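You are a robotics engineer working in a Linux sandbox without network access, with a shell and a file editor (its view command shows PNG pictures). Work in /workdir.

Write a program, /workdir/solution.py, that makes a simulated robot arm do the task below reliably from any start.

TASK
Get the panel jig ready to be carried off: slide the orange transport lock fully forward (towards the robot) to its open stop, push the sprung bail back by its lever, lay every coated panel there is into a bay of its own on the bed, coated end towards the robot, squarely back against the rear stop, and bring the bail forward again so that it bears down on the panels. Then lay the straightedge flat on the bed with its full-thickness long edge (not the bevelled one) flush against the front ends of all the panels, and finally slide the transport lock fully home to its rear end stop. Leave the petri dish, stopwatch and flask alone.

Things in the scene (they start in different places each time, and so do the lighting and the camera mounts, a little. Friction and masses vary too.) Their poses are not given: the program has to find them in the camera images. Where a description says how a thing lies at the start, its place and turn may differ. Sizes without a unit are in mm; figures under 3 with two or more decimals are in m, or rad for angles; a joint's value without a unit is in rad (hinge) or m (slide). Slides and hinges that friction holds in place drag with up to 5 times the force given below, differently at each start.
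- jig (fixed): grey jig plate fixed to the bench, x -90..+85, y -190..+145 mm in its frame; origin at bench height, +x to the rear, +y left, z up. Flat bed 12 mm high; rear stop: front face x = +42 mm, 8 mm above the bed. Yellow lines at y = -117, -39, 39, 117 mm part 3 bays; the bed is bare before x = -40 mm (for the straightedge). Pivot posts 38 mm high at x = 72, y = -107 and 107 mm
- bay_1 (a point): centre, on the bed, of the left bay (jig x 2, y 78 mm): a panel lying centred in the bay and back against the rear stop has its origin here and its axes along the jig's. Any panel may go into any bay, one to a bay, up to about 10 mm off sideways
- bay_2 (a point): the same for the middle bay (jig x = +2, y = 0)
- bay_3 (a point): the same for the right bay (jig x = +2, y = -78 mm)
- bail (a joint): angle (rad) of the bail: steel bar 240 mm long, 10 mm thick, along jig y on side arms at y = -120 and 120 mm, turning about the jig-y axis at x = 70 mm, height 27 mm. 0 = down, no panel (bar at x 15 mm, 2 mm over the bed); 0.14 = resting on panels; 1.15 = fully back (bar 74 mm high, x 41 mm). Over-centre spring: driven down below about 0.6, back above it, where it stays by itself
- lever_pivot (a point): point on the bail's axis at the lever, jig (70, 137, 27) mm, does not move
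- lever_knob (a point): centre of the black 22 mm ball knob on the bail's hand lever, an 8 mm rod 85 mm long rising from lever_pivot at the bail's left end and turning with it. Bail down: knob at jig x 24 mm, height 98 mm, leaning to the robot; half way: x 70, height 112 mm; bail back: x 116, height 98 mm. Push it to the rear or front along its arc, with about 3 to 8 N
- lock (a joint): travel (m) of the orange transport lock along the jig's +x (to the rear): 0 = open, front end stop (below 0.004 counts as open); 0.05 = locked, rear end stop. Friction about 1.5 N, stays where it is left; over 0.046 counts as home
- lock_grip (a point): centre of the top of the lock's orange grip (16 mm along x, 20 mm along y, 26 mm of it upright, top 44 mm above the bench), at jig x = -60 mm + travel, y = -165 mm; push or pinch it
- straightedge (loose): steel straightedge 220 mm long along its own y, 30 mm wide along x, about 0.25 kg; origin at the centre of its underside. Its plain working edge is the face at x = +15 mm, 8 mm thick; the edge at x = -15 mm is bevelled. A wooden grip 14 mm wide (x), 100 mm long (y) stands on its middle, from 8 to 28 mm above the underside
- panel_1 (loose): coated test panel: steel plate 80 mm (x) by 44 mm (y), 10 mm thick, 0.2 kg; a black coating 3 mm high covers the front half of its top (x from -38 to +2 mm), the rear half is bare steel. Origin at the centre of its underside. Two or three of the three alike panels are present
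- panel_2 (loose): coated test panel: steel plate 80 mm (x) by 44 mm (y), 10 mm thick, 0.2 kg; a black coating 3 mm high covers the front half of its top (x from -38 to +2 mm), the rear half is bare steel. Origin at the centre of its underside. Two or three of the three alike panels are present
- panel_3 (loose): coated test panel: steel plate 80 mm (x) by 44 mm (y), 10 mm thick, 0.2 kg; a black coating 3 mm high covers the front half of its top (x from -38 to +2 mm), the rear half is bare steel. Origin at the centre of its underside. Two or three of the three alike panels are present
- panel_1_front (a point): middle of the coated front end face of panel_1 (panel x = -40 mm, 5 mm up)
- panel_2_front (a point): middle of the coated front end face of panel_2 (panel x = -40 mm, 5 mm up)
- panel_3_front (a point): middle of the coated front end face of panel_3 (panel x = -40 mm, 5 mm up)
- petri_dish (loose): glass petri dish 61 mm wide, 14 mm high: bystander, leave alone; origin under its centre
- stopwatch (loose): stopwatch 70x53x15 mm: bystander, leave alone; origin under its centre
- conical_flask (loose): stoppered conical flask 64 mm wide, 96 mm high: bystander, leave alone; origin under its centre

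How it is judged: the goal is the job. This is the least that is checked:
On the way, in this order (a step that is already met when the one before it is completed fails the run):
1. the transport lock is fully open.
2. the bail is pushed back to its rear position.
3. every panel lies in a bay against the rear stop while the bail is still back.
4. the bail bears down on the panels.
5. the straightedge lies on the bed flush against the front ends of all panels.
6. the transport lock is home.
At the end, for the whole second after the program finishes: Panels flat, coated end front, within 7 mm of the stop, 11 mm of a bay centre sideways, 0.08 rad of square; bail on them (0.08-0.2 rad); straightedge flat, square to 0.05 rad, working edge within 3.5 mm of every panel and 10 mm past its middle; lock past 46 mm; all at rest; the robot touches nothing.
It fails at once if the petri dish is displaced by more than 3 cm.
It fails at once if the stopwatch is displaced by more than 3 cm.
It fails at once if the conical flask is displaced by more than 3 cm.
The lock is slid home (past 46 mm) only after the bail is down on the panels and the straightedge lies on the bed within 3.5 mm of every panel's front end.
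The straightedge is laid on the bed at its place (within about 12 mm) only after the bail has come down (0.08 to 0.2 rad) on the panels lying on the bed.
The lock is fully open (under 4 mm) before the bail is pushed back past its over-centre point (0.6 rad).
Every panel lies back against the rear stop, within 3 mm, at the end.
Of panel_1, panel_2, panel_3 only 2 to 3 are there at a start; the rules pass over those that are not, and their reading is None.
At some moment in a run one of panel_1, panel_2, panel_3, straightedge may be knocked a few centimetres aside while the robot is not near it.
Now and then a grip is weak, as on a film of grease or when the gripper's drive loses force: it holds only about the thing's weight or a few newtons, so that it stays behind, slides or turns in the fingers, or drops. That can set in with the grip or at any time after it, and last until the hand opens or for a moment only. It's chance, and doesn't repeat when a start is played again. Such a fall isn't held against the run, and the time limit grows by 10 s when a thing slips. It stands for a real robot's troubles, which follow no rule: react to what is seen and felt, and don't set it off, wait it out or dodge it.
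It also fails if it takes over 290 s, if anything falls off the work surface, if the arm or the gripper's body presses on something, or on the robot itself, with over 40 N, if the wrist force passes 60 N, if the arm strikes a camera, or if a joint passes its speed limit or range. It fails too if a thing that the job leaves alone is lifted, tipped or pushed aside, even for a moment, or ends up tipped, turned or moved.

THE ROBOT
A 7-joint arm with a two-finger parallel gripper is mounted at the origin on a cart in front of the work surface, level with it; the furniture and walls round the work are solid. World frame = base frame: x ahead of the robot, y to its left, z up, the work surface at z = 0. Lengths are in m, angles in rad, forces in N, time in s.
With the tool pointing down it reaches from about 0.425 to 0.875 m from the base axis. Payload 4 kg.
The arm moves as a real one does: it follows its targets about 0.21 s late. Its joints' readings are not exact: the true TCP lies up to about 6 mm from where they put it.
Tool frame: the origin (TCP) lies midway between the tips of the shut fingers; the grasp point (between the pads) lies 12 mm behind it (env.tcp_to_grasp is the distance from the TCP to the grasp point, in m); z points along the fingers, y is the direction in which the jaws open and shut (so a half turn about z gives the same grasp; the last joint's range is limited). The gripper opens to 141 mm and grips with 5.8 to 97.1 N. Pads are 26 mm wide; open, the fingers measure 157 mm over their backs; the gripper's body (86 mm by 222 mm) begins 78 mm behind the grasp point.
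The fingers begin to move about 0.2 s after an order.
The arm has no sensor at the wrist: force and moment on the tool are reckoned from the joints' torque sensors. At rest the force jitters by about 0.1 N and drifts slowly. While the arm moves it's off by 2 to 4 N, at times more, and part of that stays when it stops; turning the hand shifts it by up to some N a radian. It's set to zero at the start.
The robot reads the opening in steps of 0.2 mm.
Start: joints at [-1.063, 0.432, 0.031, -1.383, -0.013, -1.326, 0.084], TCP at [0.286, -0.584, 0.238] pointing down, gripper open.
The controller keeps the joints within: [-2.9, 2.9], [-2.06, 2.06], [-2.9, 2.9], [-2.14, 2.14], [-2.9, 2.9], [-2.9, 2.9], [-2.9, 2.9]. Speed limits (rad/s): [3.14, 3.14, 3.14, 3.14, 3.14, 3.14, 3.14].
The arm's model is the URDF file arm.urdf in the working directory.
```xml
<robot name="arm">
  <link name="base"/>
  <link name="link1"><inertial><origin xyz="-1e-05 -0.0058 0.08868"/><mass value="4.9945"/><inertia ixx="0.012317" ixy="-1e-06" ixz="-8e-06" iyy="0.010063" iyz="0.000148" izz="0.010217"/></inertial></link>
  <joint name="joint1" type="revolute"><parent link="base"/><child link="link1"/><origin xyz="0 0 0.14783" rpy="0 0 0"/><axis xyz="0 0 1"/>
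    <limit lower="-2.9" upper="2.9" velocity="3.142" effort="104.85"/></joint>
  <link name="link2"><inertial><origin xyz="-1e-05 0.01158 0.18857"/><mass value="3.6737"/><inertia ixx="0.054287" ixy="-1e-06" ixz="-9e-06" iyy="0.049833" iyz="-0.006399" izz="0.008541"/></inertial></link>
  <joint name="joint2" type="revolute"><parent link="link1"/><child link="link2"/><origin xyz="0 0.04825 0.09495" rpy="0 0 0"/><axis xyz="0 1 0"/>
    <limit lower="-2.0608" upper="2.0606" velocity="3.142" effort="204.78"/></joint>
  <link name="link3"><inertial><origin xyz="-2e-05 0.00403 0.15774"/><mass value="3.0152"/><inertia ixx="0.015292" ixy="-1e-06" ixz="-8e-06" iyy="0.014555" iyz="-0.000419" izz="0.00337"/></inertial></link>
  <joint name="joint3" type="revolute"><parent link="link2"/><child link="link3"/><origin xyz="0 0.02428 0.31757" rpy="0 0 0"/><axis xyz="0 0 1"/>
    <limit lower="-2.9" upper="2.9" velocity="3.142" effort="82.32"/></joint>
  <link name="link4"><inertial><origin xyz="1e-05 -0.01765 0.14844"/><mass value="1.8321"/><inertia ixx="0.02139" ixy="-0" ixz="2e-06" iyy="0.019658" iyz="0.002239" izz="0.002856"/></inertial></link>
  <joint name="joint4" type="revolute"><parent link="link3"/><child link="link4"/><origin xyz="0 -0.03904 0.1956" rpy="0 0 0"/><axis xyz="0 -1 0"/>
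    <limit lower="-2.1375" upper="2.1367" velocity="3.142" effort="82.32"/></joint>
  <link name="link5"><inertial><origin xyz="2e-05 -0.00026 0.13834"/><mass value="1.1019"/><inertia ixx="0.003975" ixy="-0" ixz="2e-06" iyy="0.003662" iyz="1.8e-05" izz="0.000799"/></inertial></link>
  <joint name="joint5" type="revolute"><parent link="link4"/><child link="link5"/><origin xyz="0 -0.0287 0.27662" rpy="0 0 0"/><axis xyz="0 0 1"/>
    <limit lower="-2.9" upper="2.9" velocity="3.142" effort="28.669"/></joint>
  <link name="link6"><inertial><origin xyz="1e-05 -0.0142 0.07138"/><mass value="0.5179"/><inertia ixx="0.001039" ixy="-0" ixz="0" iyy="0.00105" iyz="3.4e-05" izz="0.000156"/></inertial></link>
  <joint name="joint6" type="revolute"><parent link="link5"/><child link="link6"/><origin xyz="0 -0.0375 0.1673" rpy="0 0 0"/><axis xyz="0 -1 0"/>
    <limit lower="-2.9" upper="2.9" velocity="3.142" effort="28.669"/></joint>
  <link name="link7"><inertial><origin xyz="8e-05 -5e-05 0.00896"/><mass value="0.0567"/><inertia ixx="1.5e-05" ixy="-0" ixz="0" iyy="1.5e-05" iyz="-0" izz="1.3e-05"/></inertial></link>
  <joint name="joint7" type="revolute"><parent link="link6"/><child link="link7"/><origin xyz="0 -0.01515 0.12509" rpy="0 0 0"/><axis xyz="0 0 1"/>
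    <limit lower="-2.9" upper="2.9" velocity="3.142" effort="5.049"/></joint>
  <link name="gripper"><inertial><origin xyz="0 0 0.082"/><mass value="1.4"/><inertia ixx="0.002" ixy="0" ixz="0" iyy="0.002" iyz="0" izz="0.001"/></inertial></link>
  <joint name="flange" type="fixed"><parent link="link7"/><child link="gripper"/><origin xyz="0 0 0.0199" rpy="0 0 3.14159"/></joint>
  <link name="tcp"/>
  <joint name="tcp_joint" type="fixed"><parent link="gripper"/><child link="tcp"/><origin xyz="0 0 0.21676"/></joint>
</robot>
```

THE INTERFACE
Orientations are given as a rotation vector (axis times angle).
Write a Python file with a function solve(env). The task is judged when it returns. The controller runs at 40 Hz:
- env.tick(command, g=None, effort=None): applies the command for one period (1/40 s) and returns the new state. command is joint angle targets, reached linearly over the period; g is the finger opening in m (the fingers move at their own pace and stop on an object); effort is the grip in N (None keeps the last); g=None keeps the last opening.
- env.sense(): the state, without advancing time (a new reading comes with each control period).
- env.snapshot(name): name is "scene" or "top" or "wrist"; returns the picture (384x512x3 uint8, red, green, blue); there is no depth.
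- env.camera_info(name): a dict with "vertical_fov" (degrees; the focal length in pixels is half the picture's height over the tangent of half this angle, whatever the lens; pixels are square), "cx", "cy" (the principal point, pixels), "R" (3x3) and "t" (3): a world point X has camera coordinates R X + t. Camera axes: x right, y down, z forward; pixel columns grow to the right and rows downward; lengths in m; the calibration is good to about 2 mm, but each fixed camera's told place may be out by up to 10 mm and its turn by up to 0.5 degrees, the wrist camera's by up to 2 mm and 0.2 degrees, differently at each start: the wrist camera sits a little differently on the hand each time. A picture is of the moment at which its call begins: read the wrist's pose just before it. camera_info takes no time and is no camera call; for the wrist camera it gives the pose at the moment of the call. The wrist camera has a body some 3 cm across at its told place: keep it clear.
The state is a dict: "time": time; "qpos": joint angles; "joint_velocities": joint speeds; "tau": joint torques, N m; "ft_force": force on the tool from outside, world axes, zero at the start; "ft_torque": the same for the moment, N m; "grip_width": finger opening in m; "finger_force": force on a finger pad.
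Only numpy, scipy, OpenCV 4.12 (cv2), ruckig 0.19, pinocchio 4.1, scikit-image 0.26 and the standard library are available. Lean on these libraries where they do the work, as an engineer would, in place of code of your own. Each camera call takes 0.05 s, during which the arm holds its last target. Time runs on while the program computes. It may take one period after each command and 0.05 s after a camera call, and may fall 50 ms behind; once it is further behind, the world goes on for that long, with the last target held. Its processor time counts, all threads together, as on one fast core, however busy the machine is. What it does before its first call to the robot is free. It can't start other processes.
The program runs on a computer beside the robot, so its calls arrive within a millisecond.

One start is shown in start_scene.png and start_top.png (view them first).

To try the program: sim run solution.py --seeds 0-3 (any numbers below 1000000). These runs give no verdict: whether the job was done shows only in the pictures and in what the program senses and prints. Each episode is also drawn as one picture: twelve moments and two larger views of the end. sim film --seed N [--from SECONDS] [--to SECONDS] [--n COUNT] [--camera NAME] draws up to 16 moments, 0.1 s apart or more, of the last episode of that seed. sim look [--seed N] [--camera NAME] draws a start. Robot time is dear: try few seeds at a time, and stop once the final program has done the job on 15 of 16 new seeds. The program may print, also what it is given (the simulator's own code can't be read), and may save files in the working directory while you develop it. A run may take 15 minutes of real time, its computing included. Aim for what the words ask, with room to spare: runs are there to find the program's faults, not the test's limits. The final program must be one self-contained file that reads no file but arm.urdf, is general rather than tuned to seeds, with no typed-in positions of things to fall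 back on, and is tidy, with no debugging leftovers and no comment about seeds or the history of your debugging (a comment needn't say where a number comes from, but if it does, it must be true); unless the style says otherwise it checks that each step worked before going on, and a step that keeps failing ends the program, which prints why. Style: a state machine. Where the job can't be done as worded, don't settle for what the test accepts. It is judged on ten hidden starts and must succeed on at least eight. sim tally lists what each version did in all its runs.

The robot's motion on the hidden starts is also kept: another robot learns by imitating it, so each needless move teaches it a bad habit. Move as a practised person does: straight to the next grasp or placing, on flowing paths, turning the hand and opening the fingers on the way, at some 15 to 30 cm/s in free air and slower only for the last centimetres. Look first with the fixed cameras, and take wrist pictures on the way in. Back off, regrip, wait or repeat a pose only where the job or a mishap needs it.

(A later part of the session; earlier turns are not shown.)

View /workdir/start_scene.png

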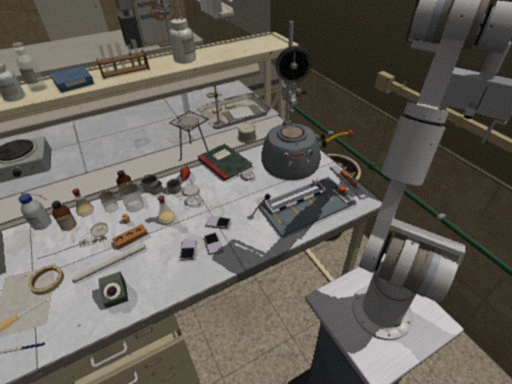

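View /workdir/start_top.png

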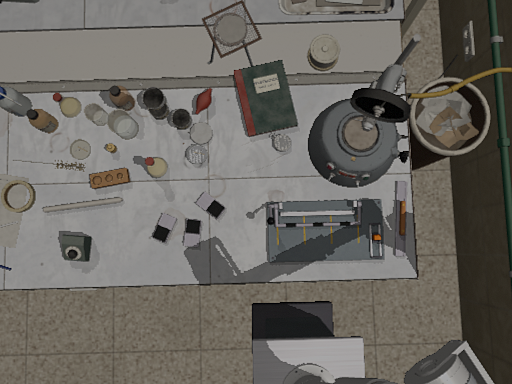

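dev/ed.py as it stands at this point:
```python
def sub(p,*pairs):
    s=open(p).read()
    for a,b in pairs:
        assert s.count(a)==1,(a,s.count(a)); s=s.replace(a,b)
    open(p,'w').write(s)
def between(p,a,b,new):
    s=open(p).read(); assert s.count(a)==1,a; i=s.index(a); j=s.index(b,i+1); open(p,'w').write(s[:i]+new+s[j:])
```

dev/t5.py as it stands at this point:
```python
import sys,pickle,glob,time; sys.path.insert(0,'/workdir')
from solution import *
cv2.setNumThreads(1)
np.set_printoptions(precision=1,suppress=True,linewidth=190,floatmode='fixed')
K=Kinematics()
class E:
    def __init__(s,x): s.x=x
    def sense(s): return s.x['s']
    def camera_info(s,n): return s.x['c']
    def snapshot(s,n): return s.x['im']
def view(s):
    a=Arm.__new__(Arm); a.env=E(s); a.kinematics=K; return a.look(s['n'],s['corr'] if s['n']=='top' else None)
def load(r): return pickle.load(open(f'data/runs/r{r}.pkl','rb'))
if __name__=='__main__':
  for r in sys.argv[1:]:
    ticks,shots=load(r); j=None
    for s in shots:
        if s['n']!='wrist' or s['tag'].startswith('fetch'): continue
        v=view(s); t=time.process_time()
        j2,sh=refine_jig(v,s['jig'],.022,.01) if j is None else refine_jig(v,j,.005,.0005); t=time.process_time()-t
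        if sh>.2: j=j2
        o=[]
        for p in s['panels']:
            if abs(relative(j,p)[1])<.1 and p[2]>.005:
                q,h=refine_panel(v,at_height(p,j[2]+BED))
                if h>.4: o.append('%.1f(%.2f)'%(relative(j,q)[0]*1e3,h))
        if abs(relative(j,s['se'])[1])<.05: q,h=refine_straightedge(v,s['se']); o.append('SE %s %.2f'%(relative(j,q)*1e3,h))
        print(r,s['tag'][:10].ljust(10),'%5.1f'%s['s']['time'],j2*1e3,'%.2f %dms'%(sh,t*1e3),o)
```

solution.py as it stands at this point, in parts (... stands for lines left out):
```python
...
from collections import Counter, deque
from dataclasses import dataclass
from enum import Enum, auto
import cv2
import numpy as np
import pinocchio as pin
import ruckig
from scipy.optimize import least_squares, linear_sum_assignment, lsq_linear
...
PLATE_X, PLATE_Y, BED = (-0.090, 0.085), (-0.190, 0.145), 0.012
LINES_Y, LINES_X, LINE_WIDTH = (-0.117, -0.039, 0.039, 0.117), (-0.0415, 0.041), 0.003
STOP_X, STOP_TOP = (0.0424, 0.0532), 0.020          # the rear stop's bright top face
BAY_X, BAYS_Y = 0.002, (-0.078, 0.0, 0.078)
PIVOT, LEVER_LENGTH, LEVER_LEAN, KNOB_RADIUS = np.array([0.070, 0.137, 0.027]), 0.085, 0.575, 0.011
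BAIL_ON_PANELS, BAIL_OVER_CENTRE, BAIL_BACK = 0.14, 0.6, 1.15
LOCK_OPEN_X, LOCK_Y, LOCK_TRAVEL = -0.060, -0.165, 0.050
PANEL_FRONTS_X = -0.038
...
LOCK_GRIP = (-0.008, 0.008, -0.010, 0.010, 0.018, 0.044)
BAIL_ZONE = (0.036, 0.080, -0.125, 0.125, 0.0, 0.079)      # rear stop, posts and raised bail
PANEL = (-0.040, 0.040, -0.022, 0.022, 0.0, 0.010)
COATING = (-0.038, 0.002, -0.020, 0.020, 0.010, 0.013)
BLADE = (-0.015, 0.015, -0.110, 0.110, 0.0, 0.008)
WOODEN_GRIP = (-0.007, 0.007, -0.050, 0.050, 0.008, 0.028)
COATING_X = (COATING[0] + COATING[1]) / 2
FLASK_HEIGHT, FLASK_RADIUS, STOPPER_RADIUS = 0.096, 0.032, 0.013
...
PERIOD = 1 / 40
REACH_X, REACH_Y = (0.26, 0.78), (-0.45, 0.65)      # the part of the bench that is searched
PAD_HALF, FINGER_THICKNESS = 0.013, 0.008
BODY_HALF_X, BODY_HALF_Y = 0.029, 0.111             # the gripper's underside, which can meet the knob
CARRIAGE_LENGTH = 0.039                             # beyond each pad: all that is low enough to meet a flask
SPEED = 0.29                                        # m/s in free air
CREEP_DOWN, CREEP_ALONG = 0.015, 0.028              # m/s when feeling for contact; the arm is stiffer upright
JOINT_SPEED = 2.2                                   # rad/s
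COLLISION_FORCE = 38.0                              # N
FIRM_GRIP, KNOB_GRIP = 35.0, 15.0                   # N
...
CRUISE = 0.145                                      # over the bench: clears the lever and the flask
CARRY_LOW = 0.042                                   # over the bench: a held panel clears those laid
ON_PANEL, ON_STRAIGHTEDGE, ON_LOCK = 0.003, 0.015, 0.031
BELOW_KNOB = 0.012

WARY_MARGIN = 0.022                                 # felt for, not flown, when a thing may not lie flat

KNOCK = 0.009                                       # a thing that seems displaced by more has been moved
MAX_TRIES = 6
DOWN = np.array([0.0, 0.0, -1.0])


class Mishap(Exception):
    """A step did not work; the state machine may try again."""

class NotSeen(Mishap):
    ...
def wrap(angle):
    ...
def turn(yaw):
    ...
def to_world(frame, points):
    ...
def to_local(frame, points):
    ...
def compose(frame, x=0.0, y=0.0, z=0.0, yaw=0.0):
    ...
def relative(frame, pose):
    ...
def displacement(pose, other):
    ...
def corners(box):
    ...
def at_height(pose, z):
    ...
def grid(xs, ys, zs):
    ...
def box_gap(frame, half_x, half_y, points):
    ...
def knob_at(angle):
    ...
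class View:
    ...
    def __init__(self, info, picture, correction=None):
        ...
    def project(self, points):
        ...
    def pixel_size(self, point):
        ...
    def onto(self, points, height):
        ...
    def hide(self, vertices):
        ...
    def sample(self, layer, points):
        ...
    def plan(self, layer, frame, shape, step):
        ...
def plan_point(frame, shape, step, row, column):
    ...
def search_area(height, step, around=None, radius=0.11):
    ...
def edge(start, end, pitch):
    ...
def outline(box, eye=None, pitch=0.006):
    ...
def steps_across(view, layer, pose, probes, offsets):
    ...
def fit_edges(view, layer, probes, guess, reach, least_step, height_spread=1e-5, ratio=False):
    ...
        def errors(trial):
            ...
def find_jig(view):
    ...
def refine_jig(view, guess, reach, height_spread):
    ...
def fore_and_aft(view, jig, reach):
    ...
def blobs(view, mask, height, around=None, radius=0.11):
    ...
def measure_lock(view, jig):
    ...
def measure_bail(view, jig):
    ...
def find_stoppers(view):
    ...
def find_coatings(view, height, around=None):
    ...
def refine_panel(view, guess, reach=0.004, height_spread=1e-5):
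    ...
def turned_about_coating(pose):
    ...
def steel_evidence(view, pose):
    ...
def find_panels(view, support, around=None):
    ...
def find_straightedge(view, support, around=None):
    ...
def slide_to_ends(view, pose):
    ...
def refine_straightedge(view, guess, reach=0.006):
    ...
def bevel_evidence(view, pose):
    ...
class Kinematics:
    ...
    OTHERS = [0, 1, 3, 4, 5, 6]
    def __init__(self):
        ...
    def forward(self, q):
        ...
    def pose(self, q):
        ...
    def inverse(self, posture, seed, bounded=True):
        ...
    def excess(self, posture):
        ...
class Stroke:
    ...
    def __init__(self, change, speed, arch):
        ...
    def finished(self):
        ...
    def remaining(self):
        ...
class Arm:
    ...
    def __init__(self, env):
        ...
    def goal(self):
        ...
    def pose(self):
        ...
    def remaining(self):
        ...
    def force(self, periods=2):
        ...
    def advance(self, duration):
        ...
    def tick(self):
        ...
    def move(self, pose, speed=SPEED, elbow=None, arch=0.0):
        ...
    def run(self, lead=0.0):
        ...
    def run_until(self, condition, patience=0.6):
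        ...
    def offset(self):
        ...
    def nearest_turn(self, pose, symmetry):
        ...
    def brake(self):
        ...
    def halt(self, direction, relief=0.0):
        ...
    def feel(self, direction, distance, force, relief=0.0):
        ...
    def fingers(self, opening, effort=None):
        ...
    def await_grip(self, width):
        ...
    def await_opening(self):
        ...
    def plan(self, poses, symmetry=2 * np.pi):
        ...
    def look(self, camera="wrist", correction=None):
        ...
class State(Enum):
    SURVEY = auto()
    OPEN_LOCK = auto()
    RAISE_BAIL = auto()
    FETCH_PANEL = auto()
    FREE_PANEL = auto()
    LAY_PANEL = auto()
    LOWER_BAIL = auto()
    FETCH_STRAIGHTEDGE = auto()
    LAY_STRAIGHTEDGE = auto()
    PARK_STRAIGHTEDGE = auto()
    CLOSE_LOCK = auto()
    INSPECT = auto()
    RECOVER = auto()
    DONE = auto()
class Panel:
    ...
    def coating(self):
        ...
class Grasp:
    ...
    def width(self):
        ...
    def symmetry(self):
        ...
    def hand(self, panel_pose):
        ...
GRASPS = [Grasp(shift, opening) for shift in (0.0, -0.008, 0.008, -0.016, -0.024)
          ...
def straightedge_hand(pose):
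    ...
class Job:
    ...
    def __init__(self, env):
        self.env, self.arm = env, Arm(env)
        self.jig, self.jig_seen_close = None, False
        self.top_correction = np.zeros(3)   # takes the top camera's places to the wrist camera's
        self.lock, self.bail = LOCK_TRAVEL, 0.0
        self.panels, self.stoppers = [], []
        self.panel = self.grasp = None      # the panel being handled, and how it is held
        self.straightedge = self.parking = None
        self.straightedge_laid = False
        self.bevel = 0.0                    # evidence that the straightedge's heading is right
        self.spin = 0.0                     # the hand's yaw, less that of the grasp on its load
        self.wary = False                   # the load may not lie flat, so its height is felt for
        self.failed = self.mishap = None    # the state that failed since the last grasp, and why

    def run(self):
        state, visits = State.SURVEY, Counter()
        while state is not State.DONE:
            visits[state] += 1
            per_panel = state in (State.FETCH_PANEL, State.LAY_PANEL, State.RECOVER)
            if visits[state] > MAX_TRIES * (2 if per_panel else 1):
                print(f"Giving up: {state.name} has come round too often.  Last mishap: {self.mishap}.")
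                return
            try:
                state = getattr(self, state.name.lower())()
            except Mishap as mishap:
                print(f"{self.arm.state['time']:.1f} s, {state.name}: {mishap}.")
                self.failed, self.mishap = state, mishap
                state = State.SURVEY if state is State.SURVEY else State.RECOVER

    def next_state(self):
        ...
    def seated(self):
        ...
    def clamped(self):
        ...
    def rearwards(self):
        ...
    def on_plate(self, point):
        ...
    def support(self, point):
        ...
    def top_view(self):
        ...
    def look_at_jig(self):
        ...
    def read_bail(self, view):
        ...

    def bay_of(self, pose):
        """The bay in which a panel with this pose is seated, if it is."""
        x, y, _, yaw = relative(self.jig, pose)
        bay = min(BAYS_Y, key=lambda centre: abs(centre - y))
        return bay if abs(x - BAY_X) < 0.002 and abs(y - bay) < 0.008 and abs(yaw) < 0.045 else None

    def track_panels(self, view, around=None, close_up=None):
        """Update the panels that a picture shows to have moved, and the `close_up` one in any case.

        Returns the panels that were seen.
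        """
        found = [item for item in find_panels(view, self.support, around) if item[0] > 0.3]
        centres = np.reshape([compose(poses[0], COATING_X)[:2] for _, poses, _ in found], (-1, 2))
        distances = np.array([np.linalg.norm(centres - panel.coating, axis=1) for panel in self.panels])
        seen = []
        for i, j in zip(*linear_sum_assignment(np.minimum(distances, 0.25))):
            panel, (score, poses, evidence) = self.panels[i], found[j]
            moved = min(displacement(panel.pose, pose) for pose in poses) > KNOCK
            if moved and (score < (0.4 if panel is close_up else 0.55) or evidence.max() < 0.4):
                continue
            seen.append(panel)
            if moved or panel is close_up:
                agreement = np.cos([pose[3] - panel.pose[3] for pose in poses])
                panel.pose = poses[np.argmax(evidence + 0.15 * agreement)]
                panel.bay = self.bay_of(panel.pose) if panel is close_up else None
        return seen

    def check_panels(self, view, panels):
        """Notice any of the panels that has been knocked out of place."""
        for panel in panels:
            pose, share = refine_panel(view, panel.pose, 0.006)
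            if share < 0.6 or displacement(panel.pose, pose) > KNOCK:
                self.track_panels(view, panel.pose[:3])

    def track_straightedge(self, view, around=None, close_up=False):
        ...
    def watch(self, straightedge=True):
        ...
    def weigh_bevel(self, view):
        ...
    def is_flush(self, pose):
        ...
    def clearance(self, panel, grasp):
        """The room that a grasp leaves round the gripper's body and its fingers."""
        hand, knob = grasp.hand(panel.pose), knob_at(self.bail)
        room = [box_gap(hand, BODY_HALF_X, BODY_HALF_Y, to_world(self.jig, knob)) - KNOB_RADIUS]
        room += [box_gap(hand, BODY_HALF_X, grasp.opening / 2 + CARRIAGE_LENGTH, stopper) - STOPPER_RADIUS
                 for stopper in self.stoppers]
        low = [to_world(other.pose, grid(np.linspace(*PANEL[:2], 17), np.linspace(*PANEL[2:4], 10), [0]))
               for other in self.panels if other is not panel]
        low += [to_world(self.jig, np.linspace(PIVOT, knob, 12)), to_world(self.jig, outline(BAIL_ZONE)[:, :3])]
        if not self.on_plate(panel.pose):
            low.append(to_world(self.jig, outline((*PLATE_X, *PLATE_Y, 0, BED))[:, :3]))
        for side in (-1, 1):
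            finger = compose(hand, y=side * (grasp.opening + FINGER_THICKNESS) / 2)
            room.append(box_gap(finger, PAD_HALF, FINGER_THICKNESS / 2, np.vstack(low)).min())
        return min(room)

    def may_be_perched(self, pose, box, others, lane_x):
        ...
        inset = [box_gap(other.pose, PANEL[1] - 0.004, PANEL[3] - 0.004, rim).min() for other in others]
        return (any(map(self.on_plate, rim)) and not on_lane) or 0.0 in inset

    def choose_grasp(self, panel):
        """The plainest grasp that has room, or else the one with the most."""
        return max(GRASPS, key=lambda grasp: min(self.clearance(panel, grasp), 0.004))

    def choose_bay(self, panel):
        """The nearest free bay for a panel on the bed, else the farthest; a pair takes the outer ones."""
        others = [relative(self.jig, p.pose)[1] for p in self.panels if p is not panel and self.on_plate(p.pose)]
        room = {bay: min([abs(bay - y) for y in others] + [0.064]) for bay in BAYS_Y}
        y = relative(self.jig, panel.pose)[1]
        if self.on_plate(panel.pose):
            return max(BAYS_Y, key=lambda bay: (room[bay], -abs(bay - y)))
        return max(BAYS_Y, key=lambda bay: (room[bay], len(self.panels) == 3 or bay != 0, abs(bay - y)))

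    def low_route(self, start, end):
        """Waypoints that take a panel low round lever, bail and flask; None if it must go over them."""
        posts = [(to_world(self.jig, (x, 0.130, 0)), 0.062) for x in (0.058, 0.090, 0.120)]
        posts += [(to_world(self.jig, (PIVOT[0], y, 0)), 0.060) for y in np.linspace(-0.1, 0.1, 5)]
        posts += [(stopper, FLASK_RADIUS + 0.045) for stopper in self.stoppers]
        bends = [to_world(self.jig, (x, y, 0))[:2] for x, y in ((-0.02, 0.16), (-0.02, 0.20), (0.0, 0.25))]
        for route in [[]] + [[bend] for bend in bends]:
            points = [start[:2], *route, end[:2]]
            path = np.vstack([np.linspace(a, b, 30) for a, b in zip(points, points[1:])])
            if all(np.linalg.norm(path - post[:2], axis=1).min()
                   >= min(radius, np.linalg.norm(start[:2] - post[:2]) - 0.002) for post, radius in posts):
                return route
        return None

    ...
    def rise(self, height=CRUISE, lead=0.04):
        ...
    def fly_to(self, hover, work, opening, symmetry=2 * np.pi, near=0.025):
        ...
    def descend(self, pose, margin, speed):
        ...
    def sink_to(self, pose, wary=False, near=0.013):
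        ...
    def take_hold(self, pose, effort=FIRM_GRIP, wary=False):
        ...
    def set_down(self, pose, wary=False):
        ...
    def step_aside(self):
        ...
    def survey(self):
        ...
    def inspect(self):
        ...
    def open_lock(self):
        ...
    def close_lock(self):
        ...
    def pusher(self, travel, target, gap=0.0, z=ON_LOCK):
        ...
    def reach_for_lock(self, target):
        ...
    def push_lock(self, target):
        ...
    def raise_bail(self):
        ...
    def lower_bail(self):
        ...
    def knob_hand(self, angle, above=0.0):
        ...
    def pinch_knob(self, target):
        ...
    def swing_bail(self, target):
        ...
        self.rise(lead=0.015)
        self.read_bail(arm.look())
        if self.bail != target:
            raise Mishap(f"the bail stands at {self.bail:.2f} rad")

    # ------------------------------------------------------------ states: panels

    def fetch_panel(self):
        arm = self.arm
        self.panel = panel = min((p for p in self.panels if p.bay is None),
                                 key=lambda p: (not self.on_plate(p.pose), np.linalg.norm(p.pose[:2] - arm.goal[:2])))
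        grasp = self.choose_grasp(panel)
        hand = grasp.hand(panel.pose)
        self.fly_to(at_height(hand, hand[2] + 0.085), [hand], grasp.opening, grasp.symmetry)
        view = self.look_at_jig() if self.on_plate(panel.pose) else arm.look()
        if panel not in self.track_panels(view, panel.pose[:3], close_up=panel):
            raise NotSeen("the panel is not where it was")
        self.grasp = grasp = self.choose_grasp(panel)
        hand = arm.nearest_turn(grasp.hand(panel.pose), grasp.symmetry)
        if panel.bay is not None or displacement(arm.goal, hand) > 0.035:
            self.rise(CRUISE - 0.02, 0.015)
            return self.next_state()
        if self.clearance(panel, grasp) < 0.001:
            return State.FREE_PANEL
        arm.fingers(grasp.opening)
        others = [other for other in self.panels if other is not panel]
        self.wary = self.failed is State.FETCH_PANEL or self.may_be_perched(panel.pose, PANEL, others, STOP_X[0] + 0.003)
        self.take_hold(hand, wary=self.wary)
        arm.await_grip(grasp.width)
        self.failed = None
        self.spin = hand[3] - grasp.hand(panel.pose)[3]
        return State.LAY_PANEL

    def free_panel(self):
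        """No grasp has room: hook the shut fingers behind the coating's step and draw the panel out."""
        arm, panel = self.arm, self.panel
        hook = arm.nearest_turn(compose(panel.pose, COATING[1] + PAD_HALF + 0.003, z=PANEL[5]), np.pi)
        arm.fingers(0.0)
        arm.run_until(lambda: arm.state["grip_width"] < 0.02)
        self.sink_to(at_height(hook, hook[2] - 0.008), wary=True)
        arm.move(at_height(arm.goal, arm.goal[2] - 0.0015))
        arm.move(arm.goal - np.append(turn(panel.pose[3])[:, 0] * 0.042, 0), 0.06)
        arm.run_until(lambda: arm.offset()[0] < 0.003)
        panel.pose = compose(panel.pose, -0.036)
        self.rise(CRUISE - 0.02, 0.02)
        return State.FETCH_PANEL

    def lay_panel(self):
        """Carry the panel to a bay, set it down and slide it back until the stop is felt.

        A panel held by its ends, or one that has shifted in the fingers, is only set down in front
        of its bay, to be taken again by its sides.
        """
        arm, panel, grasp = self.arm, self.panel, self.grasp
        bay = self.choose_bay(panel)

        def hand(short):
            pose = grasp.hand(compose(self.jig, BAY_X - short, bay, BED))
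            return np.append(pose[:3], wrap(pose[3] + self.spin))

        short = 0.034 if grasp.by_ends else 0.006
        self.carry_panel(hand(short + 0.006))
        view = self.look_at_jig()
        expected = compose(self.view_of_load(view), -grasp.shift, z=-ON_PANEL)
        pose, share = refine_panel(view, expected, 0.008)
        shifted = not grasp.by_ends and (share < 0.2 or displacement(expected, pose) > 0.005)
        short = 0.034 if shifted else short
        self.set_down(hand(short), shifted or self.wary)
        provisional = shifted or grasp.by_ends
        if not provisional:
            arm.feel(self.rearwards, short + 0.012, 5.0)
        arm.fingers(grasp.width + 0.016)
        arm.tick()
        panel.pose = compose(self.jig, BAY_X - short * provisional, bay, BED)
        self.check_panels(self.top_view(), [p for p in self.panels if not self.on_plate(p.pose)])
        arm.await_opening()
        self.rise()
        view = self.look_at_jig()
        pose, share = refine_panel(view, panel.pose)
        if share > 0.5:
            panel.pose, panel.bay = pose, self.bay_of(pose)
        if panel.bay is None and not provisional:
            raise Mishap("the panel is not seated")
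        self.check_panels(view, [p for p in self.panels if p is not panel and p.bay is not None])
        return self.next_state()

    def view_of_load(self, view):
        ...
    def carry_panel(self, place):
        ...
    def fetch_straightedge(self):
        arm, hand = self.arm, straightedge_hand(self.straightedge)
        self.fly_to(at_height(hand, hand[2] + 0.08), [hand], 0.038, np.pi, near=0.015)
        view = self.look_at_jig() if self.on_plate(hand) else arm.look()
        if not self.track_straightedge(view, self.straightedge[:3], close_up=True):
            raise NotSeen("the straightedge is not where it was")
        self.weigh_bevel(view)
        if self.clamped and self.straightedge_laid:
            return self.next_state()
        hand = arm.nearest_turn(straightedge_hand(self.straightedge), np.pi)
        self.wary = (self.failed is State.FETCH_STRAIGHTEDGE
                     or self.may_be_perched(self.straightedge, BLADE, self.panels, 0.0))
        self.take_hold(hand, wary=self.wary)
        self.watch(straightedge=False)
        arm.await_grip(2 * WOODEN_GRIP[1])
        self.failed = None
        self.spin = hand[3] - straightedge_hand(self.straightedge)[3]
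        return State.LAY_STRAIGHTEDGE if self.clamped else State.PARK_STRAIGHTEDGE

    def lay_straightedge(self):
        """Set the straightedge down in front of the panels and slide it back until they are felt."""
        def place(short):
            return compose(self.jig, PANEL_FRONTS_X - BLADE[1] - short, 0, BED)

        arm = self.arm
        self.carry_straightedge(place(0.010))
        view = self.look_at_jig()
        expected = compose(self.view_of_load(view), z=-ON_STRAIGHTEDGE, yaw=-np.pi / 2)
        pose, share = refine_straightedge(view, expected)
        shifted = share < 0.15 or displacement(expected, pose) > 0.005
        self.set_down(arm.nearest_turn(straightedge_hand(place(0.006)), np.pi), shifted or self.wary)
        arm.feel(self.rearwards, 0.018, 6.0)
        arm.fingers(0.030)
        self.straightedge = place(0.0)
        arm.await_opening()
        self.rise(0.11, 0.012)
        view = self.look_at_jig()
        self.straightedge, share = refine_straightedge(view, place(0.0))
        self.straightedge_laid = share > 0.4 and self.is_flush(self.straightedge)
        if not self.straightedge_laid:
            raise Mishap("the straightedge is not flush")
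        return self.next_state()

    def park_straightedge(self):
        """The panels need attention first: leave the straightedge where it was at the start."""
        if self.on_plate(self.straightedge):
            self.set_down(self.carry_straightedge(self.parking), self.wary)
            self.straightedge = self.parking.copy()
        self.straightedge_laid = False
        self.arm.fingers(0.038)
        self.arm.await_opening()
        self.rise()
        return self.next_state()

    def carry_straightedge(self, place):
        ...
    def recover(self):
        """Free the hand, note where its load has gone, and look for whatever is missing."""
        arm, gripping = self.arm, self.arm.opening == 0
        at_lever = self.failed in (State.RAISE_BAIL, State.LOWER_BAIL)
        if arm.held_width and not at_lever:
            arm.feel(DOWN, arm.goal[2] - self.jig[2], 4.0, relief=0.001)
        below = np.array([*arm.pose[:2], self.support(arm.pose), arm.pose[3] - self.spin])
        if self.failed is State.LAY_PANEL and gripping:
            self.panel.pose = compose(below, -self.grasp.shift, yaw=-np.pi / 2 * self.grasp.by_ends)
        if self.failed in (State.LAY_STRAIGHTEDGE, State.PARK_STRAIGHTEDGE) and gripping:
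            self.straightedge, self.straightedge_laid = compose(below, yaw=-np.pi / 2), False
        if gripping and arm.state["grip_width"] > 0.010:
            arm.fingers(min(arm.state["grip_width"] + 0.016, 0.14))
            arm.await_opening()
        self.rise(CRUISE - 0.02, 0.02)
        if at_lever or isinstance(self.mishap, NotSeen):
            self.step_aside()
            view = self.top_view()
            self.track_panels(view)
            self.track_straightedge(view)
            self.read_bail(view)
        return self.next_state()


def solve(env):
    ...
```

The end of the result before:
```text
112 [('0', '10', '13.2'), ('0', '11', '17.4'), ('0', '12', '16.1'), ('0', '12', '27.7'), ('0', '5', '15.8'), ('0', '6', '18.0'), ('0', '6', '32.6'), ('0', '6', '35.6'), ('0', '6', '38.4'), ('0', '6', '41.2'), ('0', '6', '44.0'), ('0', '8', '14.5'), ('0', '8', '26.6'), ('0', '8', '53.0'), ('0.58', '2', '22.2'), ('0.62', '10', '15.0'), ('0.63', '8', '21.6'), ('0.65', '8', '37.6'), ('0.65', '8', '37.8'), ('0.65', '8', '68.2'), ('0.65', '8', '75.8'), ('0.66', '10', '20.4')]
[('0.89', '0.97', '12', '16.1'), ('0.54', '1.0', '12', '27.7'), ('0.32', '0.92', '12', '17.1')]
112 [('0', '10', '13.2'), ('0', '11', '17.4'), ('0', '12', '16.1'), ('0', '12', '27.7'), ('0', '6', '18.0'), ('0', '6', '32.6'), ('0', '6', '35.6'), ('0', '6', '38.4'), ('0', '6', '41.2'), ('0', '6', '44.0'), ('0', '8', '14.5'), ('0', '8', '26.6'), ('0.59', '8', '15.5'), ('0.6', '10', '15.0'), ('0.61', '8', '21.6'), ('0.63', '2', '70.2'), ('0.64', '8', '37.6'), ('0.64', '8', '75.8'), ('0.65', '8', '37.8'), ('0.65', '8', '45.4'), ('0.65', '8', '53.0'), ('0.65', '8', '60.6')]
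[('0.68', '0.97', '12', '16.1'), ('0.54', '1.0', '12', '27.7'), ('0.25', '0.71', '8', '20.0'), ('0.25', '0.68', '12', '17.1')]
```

```bash
cd /workdir; python - <<'E'
import sys; sys.path.insert(0,'dev')
from ed import *
P='solution.py'
between(P,"    def track_panels(","    def check_panels",'''    def track_panels(self, view, around=None, sought=None):
        """Update the panels that a picture shows to have moved, and the `sought` one in any case.

        The sought panel has first claim on a sighting in a new place.  Returns whether it was seen.
        """
        found = [item for item in find_panels(view, self.support, around) if item[0] > 0.35]
        centres = np.reshape([compose(poses[0], COATING_X)[:2] for _, poses, _ in found], (-1, 2))
        costs = np.array([np.linalg.norm(centres - panel.coating, axis=1) for panel in self.panels])
        if sought:
            row = self.panels.index(sought)
            costs[row] = np.minimum(costs[row], KNOCK + costs[row] / 50)
        seen = False
        for i, j in zip(*linear_sum_assignment(np.minimum(costs, 0.1))):
            panel, (score, poses, evidence) = self.panels[i], found[j]
            moved = min(displacement(panel.pose, pose) for pose in poses) > KNOCK
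            if panel is sought or (moved and score > 0.55):
                agreement = np.cos([pose[3] - panel.pose[3] for pose in poses])
                panel.pose, panel.bay = poses[np.argmax(evidence + 0.15 * agreement)], None
                seen |= panel is sought
        return seen

''')
between(P,"    def choose_bay(","    def low_route",'''    def choose_bay(self, panel):
        """The farthest free bay, so that no panel is carried over another; a pair takes the outer bays.

        The last loose panel, if it is on the bed already, takes the nearest.
        """
        others = [other for other in self.panels if other is not panel]
        taken = [relative(self.jig, other.pose)[1] for other in others if self.on_plate(other.pose)]
        room = {bay: min([abs(bay - y) for y in taken] + [0.064]) for bay in BAYS_Y}
        if self.on_plate(panel.pose) and len(taken) == len(others):
            return max(BAYS_Y, key=lambda bay: (room[bay], -abs(bay - relative(self.jig, panel.pose)[1])))
        side = np.sign(relative(self.jig, self.parking)[1])
        return max(BAYS_Y, key=lambda bay: (room[bay], len(self.panels) == 3 or bay != 0, side * bay))

''')
between(P,"    def fetch_panel(","    def free_panel",'''    def fetch_panel(self):
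        """Grasp the nearest loose panel, those on the jig first."""
        arm = self.arm
        self.panel = panel = min((p for p in self.panels if p.bay is None),
                                 key=lambda p: (not self.on_plate(p.pose), np.linalg.norm(p.pose[:2] - arm.goal[:2])))
        others = [other for other in self.panels if other is not panel]
        grasp = self.choose_grasp(panel)
        hand = grasp.hand(panel.pose)
        self.fly_to(at_height(hand, hand[2] + 0.085), [hand], grasp.opening, grasp.symmetry)
        view = self.look_at_jig() if self.on_plate(panel.pose) else arm.look()
        if not self.track_panels(view, panel.pose[:3], sought=panel):
            raise NotSeen("the panel is not where it was")
        if any(box_gap(other.pose, PANEL[1], PANEL[3], panel.pose[:3]) == 0 for other in others):
            top = view.onto(panel.pose[:3] + (0, 0, COATING[5]), panel.pose[2] + 2 * COATING[5])
            panel.pose[:3] = top - (0, 0, COATING[5])           # it lies on top of another
        else:
            panel.bay = self.bay_of(panel.pose)
        self.grasp = grasp = self.choose_grasp(panel)
        hand = arm.nearest_turn(grasp.hand(panel.pose), grasp.symmetry)
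        if panel.bay is not None or displacement(arm.goal, hand) > 0.045:
            if panel.bay is not None or np.linalg.norm((to_world(self.jig, knob_at(self.bail)) - hand[:3])[:2]) < 0.15:
                self.rise(lead=0.025)
            return self.next_state()
        if self.clearance(panel, grasp) < 0.001:
            return State.FREE_PANEL
        self.perched = self.may_be_perched(panel.pose, PANEL, others, STOP_X[0] + 0.003)
        arm.fingers(grasp.opening)
        self.take_hold(hand, grasp.width)
        arm.await_grip(grasp.width)
        self.missed, self.spin = False, hand[3] - grasp.hand(panel.pose)[3]
        return State.LAY_PANEL

'''.replace("self.take_hold(hand, grasp.width)","self.take_hold(hand, wary=self.perched or self.missed)"))
sub(P,("        self.wary = False                   # the load may not lie flat, so its height is felt for\n        self.failed = self.mishap = None    # the state that failed since the last grasp, and why\n",
"        self.perched = False                # the load may have been taken up at a tilt\n        self.missed = False                 # the last grasp closed on something else, or nothing\n        self.failed = self.mishap = None    # the state that failed last, and why\n"),
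("               for other in self.panels if other is not panel]\n        low +=","               for other in self.panels if other is not panel and other.pose[2] + COATING[5] > hand[2]]\n        low +="),
('''        A panel held by its ends, or one that has shifted in the fingers, is only set down in front
        of its bay, to be taken again by its sides.''','''        A panel that is held by its ends, or may sit askew in the fingers, is only set down in front
        of its bay, to be taken afresh by its sides.'''),
('''        short = 0.034 if grasp.by_ends else 0.006
        self.carry_panel(hand(short + 0.006))
''','''        self.carry_panel(hand(0.036 if grasp.by_ends or self.perched else 0.012))
'''),
('''        shifted = not grasp.by_ends and (share < 0.2 or displacement(expected, pose) > 0.005)
        short = 0.034 if shifted else short
        self.set_down(hand(short), shifted or self.wary)
        provisional = shifted or grasp.by_ends
''','''        askew = self.perched or (not grasp.by_ends and (share < 0.2 or displacement(expected, pose) > 0.005))
        provisional = askew or grasp.by_ends
        short = 0.034 if provisional else 0.006
        self.set_down(hand(short), wary=askew)
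'''),
('''        self.wary = (self.failed is State.FETCH_STRAIGHTEDGE
                     or self.may_be_perched(self.straightedge, BLADE, self.panels, 0.0))
        self.take_hold(hand, wary=self.wary)
''','''        self.perched = self.may_be_perched(self.straightedge, BLADE, self.panels, 0.0)
        self.take_hold(hand, wary=self.perched or self.missed)
'''),
('''        self.failed = None
        self.spin = hand[3] - straightedge_hand''','''        self.missed, self.spin = False, hand[3] - straightedge_hand'''),
('''        """Set the straightedge down in front of the panels and slide it back until they are felt."""''',
'''        """Set the straightedge down in front of the panels and slide it back until they are felt.

        If it may sit askew in the fingers it is only set down, to be taken afresh.
        """'''),
('''        shifted = share < 0.15 or displacement(expected, pose) > 0.005
        self.set_down(arm.nearest_turn(straightedge_hand(place(0.006)), np.pi), shifted or self.wary)
        arm.feel(self.rearwards, 0.018, 6.0)
        arm.fingers(0.030)
        self.straightedge = place(0.0)
        arm.await_opening()
        self.rise(0.11, 0.012)
        view = self.look_at_jig()
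        self.straightedge, share = refine_straightedge(view, place(0.0))
''','''        askew = self.perched or share < 0.15 or displacement(expected, pose) > 0.006
        self.straightedge = place(0.014 if askew else 0.006)
        self.set_down(arm.nearest_turn(straightedge_hand(self.straightedge), np.pi), wary=askew)
        if not askew:
            arm.feel(self.rearwards, 0.018, 6.0)
            self.straightedge = place(0.0)
        arm.fingers(0.030)
        arm.await_opening()
        self.rise(0.11, 0.012)
        if askew:
            return self.next_state()
        view = self.look_at_jig()
        self.straightedge, share = refine_straightedge(view, self.straightedge)
'''),
("self.carry_straightedge(self.parking), self.wary)","self.carry_straightedge(self.parking), wary=self.perched)"),
("        if gripping and arm.state[\"grip_width\"] > 0.010:","        self.missed |= gripping and self.failed in (State.FETCH_PANEL, State.FETCH_STRAIGHTEDGE)\n        if gripping and arm.state[\"grip_width\"] > 0.010:"),
("            self.track_panels(view)\n","            self.track_panels(view, sought=self.panel if self.failed is State.FETCH_PANEL else None)\n"),
("MAX_TRIES * (2 if per_panel else 1)","MAX_TRIES * (3 if per_panel else 1)"),("MAX_TRIES = 6","MAX_TRIES = 7"),
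("        side = np.sign(relative(self.jig, self.parking)[1])\n","        loose = [p for p in self.panels if not self.on_plate(p.pose)] or [panel]\n        side = -np.sign(relative(self.jig, loose[0].pose)[1])\n"),
)
E
cat > dev/t10.py <<'E'
from t5 import *
for r,t in (('10',26.52),('8',26.55),('6',32.58),('12',27.7),('8',29.73)):
    ticks,shots=load(r); s=min((s for s in shots if s['n']=='wrist'),key=lambda s:abs(s['s']['time']-t)); v=view(s); job=Job.__new__(Job); job.jig=s['jig']
    print(r,[(round(sc,2),relative(job.jig,ps[ev.argmax()])*1e3,ev*10) for sc,ps,ev in find_panels(v,job.support,v.hand[:3])])
E
python dev/t10.py
```

```text
10 [(np.float64(0.81), array([ -9.7,  84.5,  12.0, -18.1]), array([8.8, 0.0, 0.0, 0.0], dtype=float32))]
8 []
6 []
12 [(np.float64(0.54), array([-14.9,   7.1,  12.0, 189.4]), array([10.0,  0.6,  0.0,  0.5], dtype=float32))]
8 [(np.float64(0.72), array([-15.7,  44.7,  12.0, 676.7]), array([9.8, 4.1, 1.3, 0.8], dtype=float32))]
```

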